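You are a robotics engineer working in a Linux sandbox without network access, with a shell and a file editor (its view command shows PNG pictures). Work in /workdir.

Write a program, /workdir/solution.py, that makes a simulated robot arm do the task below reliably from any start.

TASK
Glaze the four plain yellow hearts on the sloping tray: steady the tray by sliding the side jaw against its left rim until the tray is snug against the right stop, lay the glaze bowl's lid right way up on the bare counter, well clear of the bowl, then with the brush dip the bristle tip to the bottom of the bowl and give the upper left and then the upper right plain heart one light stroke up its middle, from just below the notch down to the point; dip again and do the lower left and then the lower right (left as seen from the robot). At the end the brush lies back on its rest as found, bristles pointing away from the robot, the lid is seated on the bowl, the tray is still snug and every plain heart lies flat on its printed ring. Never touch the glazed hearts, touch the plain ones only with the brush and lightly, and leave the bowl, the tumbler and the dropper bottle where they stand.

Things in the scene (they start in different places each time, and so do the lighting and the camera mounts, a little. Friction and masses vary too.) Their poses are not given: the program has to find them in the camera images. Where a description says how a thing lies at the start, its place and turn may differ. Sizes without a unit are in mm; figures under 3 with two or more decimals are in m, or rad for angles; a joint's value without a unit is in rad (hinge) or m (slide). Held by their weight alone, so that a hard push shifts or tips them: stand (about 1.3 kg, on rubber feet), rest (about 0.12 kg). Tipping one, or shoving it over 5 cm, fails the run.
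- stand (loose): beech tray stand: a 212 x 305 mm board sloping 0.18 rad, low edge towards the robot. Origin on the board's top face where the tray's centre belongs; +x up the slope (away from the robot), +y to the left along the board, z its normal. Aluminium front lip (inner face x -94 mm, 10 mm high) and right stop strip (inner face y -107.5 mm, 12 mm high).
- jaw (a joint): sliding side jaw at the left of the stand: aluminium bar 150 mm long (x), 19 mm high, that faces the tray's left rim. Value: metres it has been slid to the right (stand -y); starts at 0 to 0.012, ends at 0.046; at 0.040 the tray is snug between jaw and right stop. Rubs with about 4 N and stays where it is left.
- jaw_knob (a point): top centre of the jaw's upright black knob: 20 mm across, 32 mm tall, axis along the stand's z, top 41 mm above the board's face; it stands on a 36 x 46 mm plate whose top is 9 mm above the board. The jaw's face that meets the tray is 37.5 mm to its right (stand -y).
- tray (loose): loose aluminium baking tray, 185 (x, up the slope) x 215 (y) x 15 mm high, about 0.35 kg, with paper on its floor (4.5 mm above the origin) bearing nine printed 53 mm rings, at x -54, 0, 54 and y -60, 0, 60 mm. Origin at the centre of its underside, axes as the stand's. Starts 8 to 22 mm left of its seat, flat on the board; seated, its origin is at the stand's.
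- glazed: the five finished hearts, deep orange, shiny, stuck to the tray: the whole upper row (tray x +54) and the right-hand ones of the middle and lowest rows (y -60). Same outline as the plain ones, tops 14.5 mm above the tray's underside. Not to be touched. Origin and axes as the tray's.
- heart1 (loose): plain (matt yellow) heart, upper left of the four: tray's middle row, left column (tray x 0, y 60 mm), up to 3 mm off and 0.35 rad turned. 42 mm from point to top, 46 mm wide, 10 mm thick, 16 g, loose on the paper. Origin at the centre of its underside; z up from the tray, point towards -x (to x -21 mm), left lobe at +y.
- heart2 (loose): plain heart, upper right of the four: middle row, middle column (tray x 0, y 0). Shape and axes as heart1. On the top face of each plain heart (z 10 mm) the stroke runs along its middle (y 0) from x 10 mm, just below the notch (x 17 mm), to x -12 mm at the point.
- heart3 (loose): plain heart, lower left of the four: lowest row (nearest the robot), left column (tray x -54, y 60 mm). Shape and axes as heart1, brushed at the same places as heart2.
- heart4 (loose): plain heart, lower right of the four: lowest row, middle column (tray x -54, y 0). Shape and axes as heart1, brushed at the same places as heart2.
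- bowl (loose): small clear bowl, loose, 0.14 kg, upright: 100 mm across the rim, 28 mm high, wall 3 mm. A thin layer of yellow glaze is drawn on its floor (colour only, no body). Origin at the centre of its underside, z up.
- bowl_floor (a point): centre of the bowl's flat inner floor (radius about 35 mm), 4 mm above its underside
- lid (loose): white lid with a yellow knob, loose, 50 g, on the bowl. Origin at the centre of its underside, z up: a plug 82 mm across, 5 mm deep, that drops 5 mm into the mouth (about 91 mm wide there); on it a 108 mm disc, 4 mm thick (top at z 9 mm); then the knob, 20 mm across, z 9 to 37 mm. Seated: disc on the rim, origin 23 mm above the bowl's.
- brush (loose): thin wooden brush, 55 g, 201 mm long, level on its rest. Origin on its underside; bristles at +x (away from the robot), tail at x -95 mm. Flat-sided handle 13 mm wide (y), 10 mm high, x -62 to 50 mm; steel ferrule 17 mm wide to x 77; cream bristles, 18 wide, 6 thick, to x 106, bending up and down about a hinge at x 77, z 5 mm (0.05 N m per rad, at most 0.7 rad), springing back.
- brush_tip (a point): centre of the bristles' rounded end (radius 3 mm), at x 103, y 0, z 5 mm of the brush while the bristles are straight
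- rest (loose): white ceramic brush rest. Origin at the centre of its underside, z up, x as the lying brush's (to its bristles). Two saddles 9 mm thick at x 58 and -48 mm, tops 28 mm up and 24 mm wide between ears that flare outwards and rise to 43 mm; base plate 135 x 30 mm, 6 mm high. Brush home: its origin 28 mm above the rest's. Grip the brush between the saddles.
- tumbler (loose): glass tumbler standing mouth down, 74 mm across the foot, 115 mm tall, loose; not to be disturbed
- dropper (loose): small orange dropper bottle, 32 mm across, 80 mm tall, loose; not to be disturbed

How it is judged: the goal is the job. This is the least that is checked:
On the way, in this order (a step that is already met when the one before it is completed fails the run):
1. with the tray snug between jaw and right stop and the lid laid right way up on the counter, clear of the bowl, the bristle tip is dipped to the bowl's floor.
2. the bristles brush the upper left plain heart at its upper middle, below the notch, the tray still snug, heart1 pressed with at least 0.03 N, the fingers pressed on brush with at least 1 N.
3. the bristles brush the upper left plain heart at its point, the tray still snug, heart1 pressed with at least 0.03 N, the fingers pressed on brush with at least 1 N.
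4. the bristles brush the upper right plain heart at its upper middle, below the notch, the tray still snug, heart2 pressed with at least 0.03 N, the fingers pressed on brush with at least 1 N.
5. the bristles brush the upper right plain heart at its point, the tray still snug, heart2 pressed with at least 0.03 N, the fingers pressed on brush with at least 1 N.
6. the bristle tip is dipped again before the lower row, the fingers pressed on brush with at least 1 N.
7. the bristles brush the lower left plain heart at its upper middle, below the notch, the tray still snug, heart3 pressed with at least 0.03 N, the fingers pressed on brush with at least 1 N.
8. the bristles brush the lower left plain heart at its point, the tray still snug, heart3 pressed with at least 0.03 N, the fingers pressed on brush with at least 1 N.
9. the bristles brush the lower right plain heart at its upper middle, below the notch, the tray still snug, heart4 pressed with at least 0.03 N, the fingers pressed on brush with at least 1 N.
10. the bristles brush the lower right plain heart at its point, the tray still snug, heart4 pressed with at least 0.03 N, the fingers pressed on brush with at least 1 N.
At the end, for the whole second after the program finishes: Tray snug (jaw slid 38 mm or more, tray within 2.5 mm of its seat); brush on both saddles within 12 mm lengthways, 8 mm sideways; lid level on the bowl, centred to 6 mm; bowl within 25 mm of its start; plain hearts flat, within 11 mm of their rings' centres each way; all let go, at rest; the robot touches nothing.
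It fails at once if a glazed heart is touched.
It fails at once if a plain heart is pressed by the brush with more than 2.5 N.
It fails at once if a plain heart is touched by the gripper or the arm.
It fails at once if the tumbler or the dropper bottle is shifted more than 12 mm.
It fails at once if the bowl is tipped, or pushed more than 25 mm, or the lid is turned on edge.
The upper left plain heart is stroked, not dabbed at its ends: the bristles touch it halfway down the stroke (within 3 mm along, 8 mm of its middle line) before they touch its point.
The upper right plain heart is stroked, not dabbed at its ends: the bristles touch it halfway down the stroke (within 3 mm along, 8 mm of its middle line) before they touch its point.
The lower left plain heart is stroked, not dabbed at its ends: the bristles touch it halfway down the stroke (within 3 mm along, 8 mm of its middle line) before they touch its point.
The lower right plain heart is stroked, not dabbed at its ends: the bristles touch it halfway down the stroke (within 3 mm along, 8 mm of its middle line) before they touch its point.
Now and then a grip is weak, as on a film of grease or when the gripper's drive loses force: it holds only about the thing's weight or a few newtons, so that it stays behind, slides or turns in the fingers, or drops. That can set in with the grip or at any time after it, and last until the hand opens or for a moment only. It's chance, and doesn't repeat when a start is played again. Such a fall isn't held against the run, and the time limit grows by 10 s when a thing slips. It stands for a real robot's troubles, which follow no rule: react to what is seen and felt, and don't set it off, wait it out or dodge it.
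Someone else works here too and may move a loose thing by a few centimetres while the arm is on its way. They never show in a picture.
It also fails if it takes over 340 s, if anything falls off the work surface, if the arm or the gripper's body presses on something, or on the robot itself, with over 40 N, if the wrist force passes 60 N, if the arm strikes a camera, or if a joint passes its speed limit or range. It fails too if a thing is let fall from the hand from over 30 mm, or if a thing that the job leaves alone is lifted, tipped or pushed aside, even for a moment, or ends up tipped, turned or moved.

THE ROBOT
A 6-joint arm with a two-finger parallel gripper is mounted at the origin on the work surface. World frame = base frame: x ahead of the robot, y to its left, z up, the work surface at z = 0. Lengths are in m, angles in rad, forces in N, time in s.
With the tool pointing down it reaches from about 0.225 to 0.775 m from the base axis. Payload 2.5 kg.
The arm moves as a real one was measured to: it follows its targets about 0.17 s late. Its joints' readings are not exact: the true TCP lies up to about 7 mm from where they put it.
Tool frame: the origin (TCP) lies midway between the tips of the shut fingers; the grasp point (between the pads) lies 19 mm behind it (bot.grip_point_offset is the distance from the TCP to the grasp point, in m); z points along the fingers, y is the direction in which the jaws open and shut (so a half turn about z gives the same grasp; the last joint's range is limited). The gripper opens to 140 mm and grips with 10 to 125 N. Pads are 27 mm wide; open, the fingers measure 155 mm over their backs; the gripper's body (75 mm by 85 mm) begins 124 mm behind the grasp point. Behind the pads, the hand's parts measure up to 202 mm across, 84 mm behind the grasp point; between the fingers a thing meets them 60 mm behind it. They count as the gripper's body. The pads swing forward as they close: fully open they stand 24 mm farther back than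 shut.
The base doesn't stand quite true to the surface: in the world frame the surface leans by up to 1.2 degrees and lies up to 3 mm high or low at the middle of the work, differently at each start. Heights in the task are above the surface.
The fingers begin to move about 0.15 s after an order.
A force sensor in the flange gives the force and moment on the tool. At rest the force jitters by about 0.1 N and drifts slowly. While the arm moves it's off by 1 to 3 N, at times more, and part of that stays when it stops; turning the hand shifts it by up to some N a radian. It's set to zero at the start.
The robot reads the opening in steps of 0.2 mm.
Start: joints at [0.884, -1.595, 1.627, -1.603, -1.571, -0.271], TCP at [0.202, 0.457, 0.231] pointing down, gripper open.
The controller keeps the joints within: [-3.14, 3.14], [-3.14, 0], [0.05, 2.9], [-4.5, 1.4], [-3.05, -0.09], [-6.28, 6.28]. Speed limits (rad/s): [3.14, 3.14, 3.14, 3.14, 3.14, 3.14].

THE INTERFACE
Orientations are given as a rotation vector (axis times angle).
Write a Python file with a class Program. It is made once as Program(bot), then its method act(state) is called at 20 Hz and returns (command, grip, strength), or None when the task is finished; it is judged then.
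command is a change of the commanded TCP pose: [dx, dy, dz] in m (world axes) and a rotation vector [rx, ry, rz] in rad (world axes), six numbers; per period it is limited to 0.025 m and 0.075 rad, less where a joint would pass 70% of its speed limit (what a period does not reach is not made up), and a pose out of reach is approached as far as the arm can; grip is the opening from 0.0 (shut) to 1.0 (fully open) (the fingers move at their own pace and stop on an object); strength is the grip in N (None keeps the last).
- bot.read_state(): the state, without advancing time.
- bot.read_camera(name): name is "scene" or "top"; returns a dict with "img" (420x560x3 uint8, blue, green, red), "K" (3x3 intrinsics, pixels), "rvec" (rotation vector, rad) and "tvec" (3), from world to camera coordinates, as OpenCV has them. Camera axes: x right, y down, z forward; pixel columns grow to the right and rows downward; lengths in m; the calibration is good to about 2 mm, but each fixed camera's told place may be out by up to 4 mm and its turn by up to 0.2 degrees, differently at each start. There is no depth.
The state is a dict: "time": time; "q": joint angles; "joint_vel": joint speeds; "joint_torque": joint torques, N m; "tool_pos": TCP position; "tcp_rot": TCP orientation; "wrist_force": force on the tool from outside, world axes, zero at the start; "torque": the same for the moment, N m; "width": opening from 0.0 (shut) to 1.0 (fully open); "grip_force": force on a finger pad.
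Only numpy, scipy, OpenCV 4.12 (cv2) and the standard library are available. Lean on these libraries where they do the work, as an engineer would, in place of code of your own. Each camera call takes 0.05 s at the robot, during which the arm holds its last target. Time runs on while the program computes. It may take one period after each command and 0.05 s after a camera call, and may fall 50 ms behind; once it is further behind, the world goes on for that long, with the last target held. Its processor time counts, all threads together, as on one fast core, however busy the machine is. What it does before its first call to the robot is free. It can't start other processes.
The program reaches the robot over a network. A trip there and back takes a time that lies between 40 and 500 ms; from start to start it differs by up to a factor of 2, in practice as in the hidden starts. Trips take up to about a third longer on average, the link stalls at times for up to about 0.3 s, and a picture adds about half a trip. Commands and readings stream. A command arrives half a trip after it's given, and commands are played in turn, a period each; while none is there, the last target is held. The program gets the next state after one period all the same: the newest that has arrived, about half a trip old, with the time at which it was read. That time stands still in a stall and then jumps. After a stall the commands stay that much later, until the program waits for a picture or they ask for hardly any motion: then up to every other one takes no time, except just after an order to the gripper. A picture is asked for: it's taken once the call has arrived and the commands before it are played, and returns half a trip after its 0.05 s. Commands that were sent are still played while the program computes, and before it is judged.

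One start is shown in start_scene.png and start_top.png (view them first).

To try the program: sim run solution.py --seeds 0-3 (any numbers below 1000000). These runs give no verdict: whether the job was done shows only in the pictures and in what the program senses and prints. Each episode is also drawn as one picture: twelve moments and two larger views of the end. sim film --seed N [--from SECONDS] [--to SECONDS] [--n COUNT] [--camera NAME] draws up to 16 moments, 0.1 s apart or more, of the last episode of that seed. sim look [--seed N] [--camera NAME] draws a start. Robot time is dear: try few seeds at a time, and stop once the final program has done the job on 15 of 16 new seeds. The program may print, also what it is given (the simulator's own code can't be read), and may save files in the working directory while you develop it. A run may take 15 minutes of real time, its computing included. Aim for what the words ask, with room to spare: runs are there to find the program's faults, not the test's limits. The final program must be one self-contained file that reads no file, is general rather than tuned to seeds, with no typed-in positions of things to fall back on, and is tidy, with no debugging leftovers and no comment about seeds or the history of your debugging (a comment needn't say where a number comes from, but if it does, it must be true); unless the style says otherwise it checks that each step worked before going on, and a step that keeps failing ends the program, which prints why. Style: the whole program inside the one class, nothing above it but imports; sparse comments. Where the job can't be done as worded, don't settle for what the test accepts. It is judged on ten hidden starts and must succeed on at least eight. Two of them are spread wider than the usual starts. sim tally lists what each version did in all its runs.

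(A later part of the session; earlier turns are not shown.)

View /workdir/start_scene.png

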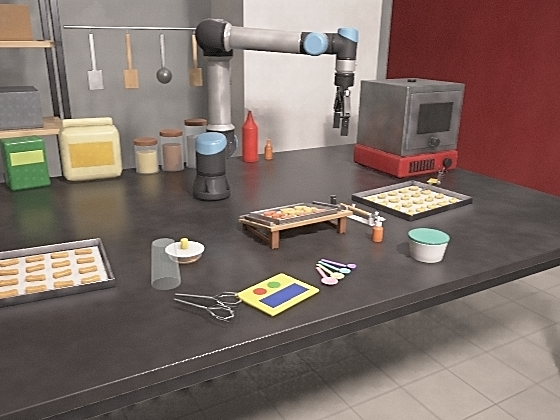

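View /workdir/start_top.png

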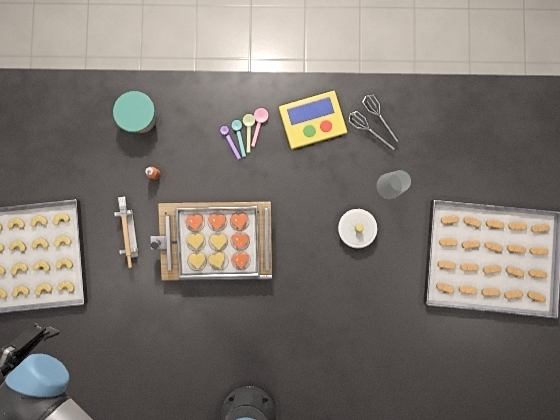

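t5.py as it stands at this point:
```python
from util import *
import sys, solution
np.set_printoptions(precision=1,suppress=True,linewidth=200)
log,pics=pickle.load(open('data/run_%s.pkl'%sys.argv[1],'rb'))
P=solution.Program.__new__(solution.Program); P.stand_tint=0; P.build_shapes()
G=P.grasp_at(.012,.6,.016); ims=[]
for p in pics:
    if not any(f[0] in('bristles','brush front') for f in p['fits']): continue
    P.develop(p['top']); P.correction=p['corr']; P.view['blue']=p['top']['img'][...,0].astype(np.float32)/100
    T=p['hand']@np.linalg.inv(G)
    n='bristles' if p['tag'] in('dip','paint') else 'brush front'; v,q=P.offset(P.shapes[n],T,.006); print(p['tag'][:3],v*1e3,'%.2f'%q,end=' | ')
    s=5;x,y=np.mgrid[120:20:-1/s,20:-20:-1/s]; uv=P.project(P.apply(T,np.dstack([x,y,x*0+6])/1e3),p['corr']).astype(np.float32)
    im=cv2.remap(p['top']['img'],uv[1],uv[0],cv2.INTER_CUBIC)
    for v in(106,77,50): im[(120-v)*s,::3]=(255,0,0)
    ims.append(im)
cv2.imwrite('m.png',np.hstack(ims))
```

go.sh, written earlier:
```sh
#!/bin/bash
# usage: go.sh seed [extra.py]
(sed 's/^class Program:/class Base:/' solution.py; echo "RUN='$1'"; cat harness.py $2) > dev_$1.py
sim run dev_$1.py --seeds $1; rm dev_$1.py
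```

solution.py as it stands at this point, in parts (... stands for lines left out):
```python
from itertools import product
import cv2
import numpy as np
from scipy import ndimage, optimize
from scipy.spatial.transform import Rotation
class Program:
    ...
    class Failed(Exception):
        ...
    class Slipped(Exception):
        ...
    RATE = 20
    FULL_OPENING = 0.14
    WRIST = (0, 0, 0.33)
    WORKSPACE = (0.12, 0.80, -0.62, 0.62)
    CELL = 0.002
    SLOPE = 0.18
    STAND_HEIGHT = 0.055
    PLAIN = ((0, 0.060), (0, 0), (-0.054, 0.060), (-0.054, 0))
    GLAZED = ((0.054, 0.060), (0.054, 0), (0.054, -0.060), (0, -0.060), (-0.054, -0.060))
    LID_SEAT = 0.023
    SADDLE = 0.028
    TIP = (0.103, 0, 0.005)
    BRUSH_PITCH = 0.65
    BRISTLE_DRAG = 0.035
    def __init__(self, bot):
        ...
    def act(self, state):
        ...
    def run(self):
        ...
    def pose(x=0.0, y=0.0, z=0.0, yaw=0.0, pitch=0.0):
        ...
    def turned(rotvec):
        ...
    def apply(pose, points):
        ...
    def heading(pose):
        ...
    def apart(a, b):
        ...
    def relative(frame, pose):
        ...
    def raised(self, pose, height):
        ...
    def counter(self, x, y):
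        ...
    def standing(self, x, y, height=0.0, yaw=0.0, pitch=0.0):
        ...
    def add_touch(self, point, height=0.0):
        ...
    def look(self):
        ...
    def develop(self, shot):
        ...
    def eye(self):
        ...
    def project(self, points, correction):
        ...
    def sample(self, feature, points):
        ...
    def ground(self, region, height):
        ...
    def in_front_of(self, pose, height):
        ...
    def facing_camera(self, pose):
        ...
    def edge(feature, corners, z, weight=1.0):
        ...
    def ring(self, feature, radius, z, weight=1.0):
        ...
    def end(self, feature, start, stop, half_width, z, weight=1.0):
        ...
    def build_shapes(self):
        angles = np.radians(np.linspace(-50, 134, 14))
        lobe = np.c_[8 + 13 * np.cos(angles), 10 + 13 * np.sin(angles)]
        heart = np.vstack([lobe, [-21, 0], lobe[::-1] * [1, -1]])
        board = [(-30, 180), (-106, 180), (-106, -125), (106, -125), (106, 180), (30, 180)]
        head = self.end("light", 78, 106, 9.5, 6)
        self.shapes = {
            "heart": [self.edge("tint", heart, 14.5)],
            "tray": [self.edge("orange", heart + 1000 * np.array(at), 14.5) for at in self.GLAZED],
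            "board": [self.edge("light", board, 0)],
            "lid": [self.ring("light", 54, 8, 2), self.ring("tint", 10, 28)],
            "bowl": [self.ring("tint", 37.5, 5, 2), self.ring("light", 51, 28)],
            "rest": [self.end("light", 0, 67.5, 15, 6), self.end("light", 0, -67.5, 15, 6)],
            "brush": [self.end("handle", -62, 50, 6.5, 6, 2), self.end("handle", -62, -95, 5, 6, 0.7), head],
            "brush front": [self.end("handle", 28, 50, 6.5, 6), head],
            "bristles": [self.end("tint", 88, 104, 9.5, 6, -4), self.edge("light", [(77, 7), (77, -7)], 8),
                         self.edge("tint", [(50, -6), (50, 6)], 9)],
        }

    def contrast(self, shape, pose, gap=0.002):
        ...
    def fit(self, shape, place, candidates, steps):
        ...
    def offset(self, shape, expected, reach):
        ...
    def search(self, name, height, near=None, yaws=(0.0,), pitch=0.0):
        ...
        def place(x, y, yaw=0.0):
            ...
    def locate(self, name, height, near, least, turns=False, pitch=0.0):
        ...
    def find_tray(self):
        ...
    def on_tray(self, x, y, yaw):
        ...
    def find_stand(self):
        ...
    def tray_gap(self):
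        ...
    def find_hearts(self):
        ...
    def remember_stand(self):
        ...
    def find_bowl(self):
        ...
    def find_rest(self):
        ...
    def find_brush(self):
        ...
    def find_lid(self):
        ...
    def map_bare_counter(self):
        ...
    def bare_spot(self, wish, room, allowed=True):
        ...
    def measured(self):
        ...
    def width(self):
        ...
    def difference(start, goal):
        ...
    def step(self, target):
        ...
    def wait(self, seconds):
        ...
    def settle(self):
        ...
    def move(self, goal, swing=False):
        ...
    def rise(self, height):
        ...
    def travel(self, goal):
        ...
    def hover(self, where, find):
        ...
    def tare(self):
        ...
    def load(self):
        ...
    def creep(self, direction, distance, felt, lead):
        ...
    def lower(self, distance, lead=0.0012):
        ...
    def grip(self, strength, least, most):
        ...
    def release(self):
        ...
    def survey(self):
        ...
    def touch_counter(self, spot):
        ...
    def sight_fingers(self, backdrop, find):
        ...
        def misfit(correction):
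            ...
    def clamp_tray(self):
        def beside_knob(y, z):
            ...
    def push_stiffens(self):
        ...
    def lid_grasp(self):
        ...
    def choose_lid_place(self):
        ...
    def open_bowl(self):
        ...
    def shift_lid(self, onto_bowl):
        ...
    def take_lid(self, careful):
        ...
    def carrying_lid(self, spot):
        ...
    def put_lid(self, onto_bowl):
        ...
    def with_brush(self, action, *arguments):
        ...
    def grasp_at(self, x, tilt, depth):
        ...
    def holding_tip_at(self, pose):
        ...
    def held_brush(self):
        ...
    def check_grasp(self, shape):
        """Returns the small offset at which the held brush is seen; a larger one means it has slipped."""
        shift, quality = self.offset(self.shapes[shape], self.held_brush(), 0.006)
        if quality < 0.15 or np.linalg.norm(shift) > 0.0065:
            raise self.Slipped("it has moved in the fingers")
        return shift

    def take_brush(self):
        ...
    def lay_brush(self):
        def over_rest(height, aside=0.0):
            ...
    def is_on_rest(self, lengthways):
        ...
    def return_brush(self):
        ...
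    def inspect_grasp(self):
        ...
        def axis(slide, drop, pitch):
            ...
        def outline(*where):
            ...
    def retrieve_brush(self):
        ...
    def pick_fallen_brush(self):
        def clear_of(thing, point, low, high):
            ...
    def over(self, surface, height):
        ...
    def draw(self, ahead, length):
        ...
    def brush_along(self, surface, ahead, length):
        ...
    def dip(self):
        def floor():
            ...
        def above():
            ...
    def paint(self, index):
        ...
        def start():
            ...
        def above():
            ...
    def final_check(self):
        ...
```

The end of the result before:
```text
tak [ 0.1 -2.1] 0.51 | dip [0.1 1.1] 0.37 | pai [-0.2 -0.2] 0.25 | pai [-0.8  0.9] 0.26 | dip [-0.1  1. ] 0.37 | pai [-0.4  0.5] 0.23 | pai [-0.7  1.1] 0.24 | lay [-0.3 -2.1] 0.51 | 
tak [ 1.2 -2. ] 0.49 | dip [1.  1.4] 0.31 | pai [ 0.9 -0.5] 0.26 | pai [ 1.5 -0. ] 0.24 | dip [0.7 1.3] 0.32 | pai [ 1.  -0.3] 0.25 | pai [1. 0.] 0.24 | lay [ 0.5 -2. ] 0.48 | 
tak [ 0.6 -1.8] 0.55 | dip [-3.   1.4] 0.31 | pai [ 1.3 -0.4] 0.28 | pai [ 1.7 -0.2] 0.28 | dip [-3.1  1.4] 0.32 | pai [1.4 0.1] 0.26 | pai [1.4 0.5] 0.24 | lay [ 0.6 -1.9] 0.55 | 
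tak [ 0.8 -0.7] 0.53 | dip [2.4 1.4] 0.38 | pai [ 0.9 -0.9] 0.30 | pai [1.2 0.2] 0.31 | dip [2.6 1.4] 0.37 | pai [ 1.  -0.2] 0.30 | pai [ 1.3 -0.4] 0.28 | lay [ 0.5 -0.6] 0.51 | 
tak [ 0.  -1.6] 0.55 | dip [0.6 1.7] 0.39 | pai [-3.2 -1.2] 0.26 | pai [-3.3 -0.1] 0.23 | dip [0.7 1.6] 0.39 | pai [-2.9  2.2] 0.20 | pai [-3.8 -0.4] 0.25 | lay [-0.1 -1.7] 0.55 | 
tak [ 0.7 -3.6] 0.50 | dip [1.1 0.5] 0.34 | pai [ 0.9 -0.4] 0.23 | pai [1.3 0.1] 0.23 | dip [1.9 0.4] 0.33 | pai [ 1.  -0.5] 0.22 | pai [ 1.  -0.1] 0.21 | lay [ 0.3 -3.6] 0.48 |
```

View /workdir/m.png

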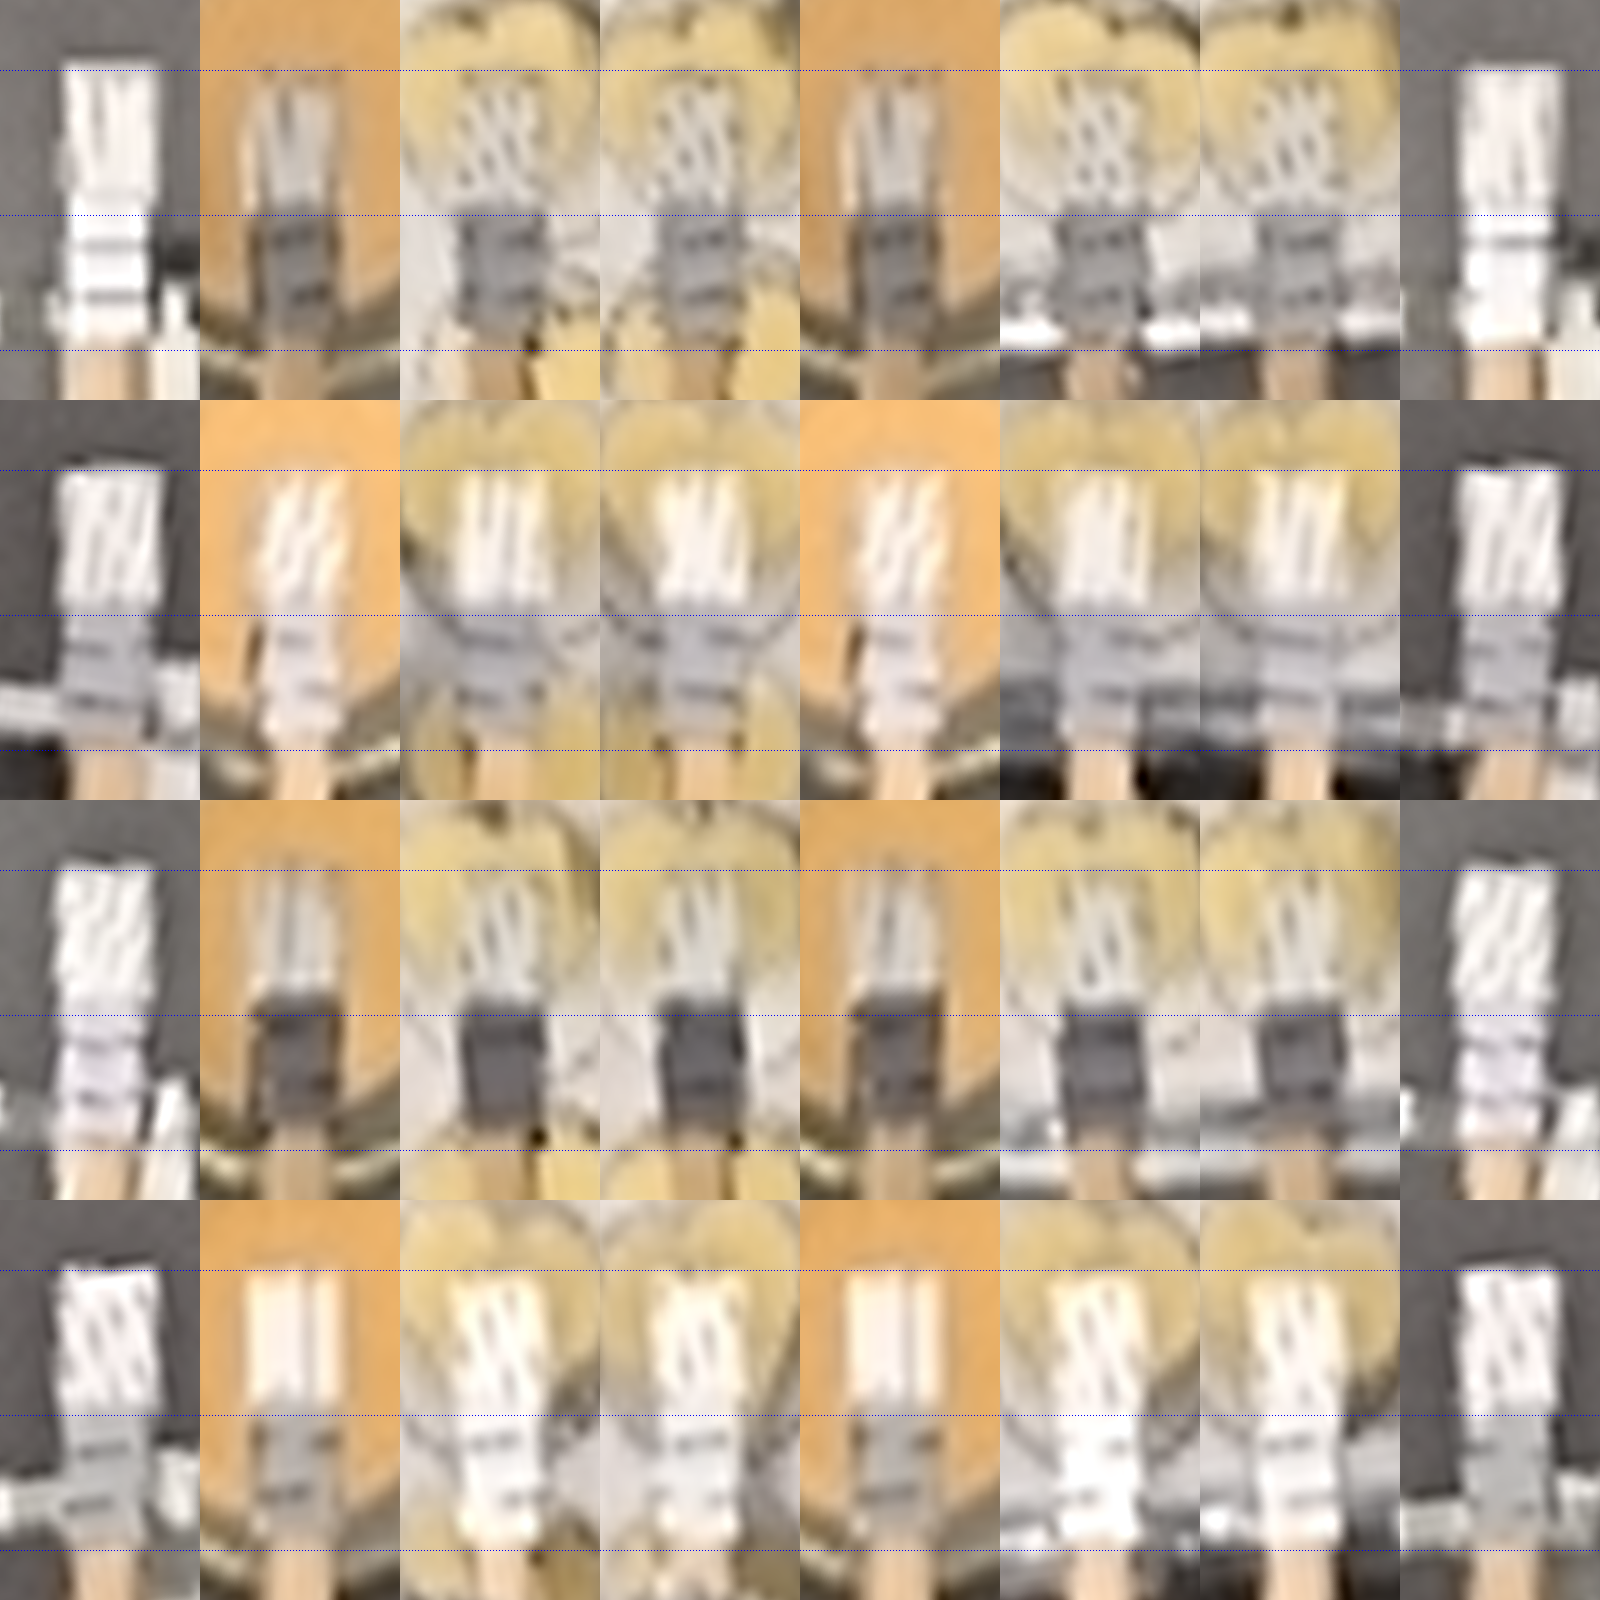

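```bash
cd /workdir; python3 - <<'E'
s=open('solution.py').read()
s=s.replace('''[self.end("tint", 88, 104, 9.5, 6, -4), self.edge("light", [(77, 7), (77, -7)], 8),
                         self.edge("tint", [(50, -6), (50, 6)], 9)],''','''[self.end("tint", 90, 104, 9.5, 6, -3), self.edge("tint", [(50, -6), (50, 6)], 9)],''')
s=s.replace('if quality < 0.15 or np.linalg.norm(shift)','if quality < 0.12 or np.linalg.norm(shift)')
open('solution.py','w').write(s)
E
for s in 3 0 14 5 7 11; do python3 t5.py $s; echo; done;  for s in 1 6 13 15; do ./go.sh $s > out_$s.txt 2>&1 & done; wait; cat out_{1,6,13,15}.txt
```

```text
tak [ 0.1 -2.1] 0.51 | dip [-1.5  1.1] 0.33 | pai [-1.8 -0.3] 0.22 | pai [-1.2  0.9] 0.22 | dip [-1.6  1.2] 0.33 | pai [-1.5  0.4] 0.20 | pai [-1.7  1. ] 0.20 | lay [-0.3 -2.1] 0.51 | 
tak [ 1.2 -2. ] 0.49 | dip [-0.6  1.8] 0.30 | pai [ 0.1 -0.3] 0.24 | pai [0.1 0.4] 0.25 | dip [-0.4  1.2] 0.30 | pai [-0.  -0.6] 0.22 | pai [0.1 0.5] 0.23 | lay [ 0.5 -2. ] 0.48 | 
tak [ 0.6 -1.8] 0.55 | dip [-0.7  0.1] 0.35 | pai [ 0.4 -0.6] 0.27 | pai [ 0.3 -0.1] 0.27 | dip [-0.7  0.1] 0.35 | pai [0.2 0.1] 0.25 | pai [-0.3  0.1] 0.25 | lay [ 0.6 -1.9] 0.55 | 
tak [ 0.8 -0.7] 0.53 | dip [0.7 0.7] 0.32 | pai [-0.5 -0.6] 0.25 | pai [-0.2  0.4] 0.26 | dip [0.9 0.7] 0.32 | pai [-0.4 -0.2] 0.24 | pai [-0.5  0.2] 0.22 | lay [ 0.5 -0.6] 0.51 | 
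tak [ 0.  -1.6] 0.55 | dip [-0.3  1.6] 0.40 | pai [-1.  -1.3] 0.29 | pai [-0.8 -0.6] 0.24 | dip [-0.4  1.6] 0.40 | pai [0.5 1.7] 0.28 | pai [-0.9 -0.2] 0.25 | lay [-0.1 -1.7] 0.55 | 
tak [ 0.7 -3.6] 0.50 | dip [-0.3  0.7] 0.32 | pai [-0.4  0.1] 0.21 | pai [-0.1  0.1] 0.22 | dip [-0.1  0.8] 0.32 | pai [-0.7 -0.2] 0.20 | pai [-0.4  0.3] 0.19 | lay [ 0.3 -3.6] 0.48 | 
seed 1: ran (206.26 s, 0.97 s of it while the program computed)
  peaks (forces smoothed over 0.04 s; joint_speed as a share of its limit): {'wrist_N': 21.99, 'joint_speed': 0.53}
  printed:
     12.2 touch_counter lowered 13.0 True
     15.5 corr [ 5.9 -3.9 -0.2  1.2] level [ 7.3 -4.2  7.1]
     34.8 clamp_tray lowered 19.0 True
     51.5 gap 0.7 stand moved [-0.1 -0.1]
     66.8 touch_counter lowered 17.6 True
     70.3 corr [ 5.6 -6.5 11.4 -1.3] level [ 12.3 -14.4   0.1]
     70.3 hearts [ -3.    1.9  -8.3   1.3  -1.2 -12.7  -0.8  -1.4   7.9  -1.6   0.2  17.4]
     84.2 put_lid lowered 11.9 True
     96.5 check brush front [-0. -1.] q0.49
    101.9 check bristles [-0.3  1.2] q0.28
    109.0 dip air [-2.1  3.2] drag [118.   96.4] pad mN [60.5 63.7 63.5 66.5]
    113.5 check bristles [-1.1 -0.3] q0.24
    122.1 paint air [-3.4 -0.2] drag [93.2 72.4] pad mN [-33.1 -36.  -35.2 -31.6]
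    123.8 check bristles [-0.5  0.2] q0.23
    132.2 paint air [-1.7 -8.1] drag [105.6  76.5] pad mN [-32.9 -36.2 -35.2 -31.1]
    136.4 check bristles [-0.2  1.1] q0.28
    143.7 dip air [ 2.5 -2.3] drag [108.3  98.6] pad mN [59.9 63.6 63.7 66.3]
    148.2 check bristles [-1.  -0.4] q0.21
    156.8 paint air [ 7.4 -1.8] drag [106.6  74.5] pad mN [-32.2 -34.7 -28.4 -27.4]
    158.6 check bristles [-1.4  0.2] q0.22
    167.3 paint air [-6.6 -3.4] drag [99.9 66.3] pad mN [-32.8 -35.1 -23.5 -25.2]
    172.7 check brush front [ 0.1 -1.3] q0.50
    180.2 lay_brush lowered 9.8 True
    201.1 put_lid lowered 9.9 True
    203.6 lid off 0.4 brush [-0.6  1.2]
    204.5 hearts [ -3.    1.9  -8.2   1.5  -1.3 -11.9  -0.8  -1.8  10.7  -1.6  -0.   17.3]
    Done at 205 s
    204.5 gap 0.2 {'tray': 0.29, 'board': 0.68, 'brush': 0.3, 'lid': 0.42, 'fingers': 0.81, 'heart': 0.3, 'bowl': 0.14, 'brush front': 0.49, 'bristles': 0.21, 'rest': 0.65}
seed 1 drawn, picture: /workdir/pics/film_28_1.png
1 run
seed 6: ran (231.42 s, 2.24 s of it while the program computed)
  peaks (forces smoothed over 0.04 s; joint_speed as a share of its limit): {'wrist_N': 21.33, 'joint_speed': 0.43}
  printed:
      9.9 touch_counter lowered 10.6 True
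     12.6 corr [5.4 3.2 0.7 0.7] level [ 8.9 -2.7  9.7]
     27.5 clamp_tray lowered 18.0 True
     42.1 gap 0.9 stand moved [ 0.1 -0.3]
     57.0 touch_counter lowered 19.0 True
     60.3 corr [5.  1.3 9.9 0.4] level [ 13.3 -11.5   6.1]
     60.3 hearts [ -2.3  -2.5 -19.2   2.6   2.1 -18.8  -2.1   2.3   5.1  -2.5  -2.1  11. ]
     72.7 put_lid lowered 11.7 True
     84.5 check brush front [ 1.1 -1.9] q0.44
     89.7 check bristles [0.8 0.4] q0.27
     96.5 dip air [ 3.3 -0.6] drag [52.8 36.4] pad mN [-777.7 -750.3 -739.7 -737.5]
    101.0 check bristles [1.4 0.4] q0.19
    109.3 paint air [ 7.3 -3.2] drag [26.5  6.4] pad mN [-0.2 -1.1 -0.6 -0.2]
    The bristles were not felt all along the stroke
    114.8 paint air [ 7.3 -3.2] drag [43.9 27.5] pad mN [-42.6 -37.5 -37.  -34.8]
    The bristles were not felt all along the stroke
    Brush: the bristles do not bear on the surface
    118.1 grasp [19.5  0.  -5.9] tilt 0.54
    129.3 lay_brush lowered 12.0 True
    141.3 check brush front [ 0.8 -1.6] q0.43
    144.5 check bristles [ 0.1 -0.6] q0.19
    152.7 paint air [-0.2 -4.5] drag [86.  62.1] pad mN [53.9 52.1 52.  56.8]
    154.4 check bristles [-0.4  0.3] q0.18
    162.6 paint air [ -2.7 -15. ] drag [100.1  68.9] pad mN [-34.1 -37.4 -36.7 -32.8]
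    166.4 check bristles [1.3 0.4] q0.27
    173.2 dip air [4.5 4.1] drag [94.4 89.2] pad mN [78.3 79.2 78.6 80.8]
    177.8 check bristles [-0.2 -0.3] q0.18
    186.0 paint air [ 2.8 -6.1] drag [96.5 69. ] pad mN [-31.8 -34.1 -30.3 -27.7]
    187.6 check bristles [-0.4  0.2] q0.18
    195.8 paint air [-0.5  2.3] drag [92.8 75.7] pad mN [-33.4 -35.  -27.3 -26.3]
    200.9 check brush front [ 0.9 -1.6] q0.46
    207.6 lay_brush lowered 9.8 True
    226.8 put_lid lowered 10.0 True
    228.9 lid off 0.6 brush [-0.8  1.7]
    229.7 hearts [ -2.3  -2.8 -18.8   2.5   1.8 -18.9  -2.2   2.1   5.2  -2.7  -2.3  11. ]
    Done at 230 s
    229.7 gap 0.6 {'tray': 0.27, 'board': 0.6, 'brush': 0.26, 'lid': 0.4, 'fingers': 0.64, 'heart': 0.23, 'bowl': 0.12, 'brush front': 0.43, 'bristles': 0.18, 'rest': 0.68}
seed 6 drawn, picture: /workdir/pics/film_30_6.png
1 run
seed 13: ran (180.58 s, 0.74 s of it while the program computed)
  peaks (forces smoothed over 0.04 s; joint_speed as a share of its limit): {'wrist_N': 19.81, 'joint_speed': 0.42}
  printed:
     10.2 touch_counter lowered 13.3 True
     12.9 corr [ 1.3 -0.5  0.   0.2] level [ 6.7 -1.1  7. ]
     26.8 clamp_tray lowered 17.9 True
     41.1 gap 0.6 stand moved [0.  0.1]
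     54.4 touch_counter lowered 20.5 True
     57.5 corr [ 1.2 -1.7  7.2 -2.8] level [ 9.8 -8.9  7.5]
     57.5 hearts [  2.4  -1.  -17.2  -0.3   1.4   0.7  -2.7   1.8  -9.3   1.4   2.4   9.2]
     68.8 put_lid lowered 11.7 True
     79.9 check brush front [ 0.5 -1.2] q0.36
     84.7 check bristles [1.9 0.8] q0.31
     91.3 dip air [ 8.7 -8.9] drag [119.  102.8] pad mN [54.7 56.  56.1 58.2]
     95.4 check bristles [ 0.2 -0.2] q0.24
    103.5 paint air [10.4  0.5] drag [110.3  90.1] pad mN [-34.6 -36.5 -36.9 -32.5]
    104.9 check bristles [0.7 0.3] q0.22
    113.0 paint air [ 1.2 -5.2] drag [105.8  85.2] pad mN [-35.4 -37.7 -35.6 -29.7]
    116.5 check bristles [1.9 1.2] q0.31
    123.2 dip air [-2.7 -6.9] drag [105.1 101.6] pad mN [55.5 57.  57.7 59.3]
    127.3 check bristles [ 0. -0.] q0.21
    135.4 paint air [-5.6 -3.9] drag [106.1  84.4] pad mN [-33.7 -35.8 -35.3 -31.3]
    136.8 check bristles [-0.2  0.2] q0.20
    144.8 paint air [ 3.9 -9.8] drag [104.8  74. ] pad mN [-35.1 -37.  -31.  -28.2]
    149.7 check brush front [ 0.2 -0.8] q0.36
    158.6 lay_brush lowered 15.8 True
    176.3 put_lid lowered 10.2 True
    178.3 lid off 0.5 brush [-1.3 -1.2]
    179.0 hearts [  2.3  -1.  -17.3  -0.4   1.6   0.9  -2.7   2.   -9.4   1.3   2.5   9.2]
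    Done at 179 s
    179.0 gap 0.4 {'tray': 0.31, 'board': 0.53, 'brush': 0.19, 'lid': 0.44, 'fingers': 0.8, 'heart': 0.29, 'bowl': 0.14, 'brush front': 0.36, 'bristles': 0.2, 'rest': 0.58}
seed 13 drawn, picture: /workdir/pics/film_31_13.png
1 run
seed 15: ran (176.88 s, 0.91 s of it while the program computed)
  peaks (forces smoothed over 0.04 s; joint_speed as a share of its limit): {'wrist_N': 24.3, 'joint_speed': 0.52}
  printed:
     12.3 touch_counter lowered 16.2 True
     14.9 corr [ 4.5 -1.1  0.3  0.6] level [ 5.  -1.4  4. ]
     26.7 clamp_tray lowered 14.5 True
     41.4 gap 0.0 stand moved [-0.   0.1]
     57.9 touch_counter lowered 27.9 True
     61.1 corr [ 3.7 -2.6  9.4 -0.9] level [-1.8  7.6 18.8]
     61.1 hearts [ 2.6  1.7  2.9  2.2 -3.  -3.4 -2.   0.2 -7.1  2.1 -0.6 11.2]
     72.8 put_lid lowered 11.5 True
     83.5 check brush front [-0.1 -1.8] q0.52
     87.6 check bristles [-0.8  1. ] q0.30
     94.3 dip air [-2.9 -5.8] drag [102.1 103.5] pad mN [52.4 51.8 53.1 55.9]
     98.1 check bristles [-0.8 -0.6] q0.22
    106.1 paint air [ 6.2 -2.6] drag [102.8  73.9] pad mN [-31.9 -34.1 -30.7 -26.2]
    107.6 check bristles [-0.7 -0.1] q0.21
    115.6 paint air [5.4 2.8] drag [111.2  77.1] pad mN [-33.5 -35.5 -33.7 -28.2]
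    118.9 check bristles [-0.5  0.7] q0.31
    125.6 dip air [-1.4  3.3] drag [97.7 86.7] pad mN [50.2 50.3 50.8 52.4]
    129.2 check bristles [-0.8 -0.3] q0.20
    137.3 paint air [-1.  11.5] drag [96.8 84.3] pad mN [-31.3 -33.5 -32.3 -27.4]
    138.8 check bristles [-1.   0.1] q0.21
    146.8 paint air [-6.6  3.1] drag [113.1  74.2] pad mN [-33.1 -34.7 -30.5 -26.1]
    151.4 check brush front [-0.2 -1.8] q0.52
    155.6 lay_brush lowered 4.3 True
    172.6 put_lid lowered 10.2 True
    174.6 lid off 1.1 brush [-0.6  0.7]
    175.2 hearts [ 2.7  1.6  3.1  2.2 -2.9 -3.4 -1.9  0.2 -8.6  2.1 -0.5 10.9]
    Done at 175 s
    175.2 gap 0.6 {'tray': 0.31, 'board': 0.52, 'brush': 0.32, 'lid': 0.47, 'fingers': 0.71, 'heart': 0.29, 'bowl': 0.12, 'brush front': 0.52, 'bristles': 0.2, 'rest': 0.68}
seed 15 drawn, picture: /workdir/pics/film_29_15.png
1 run
```

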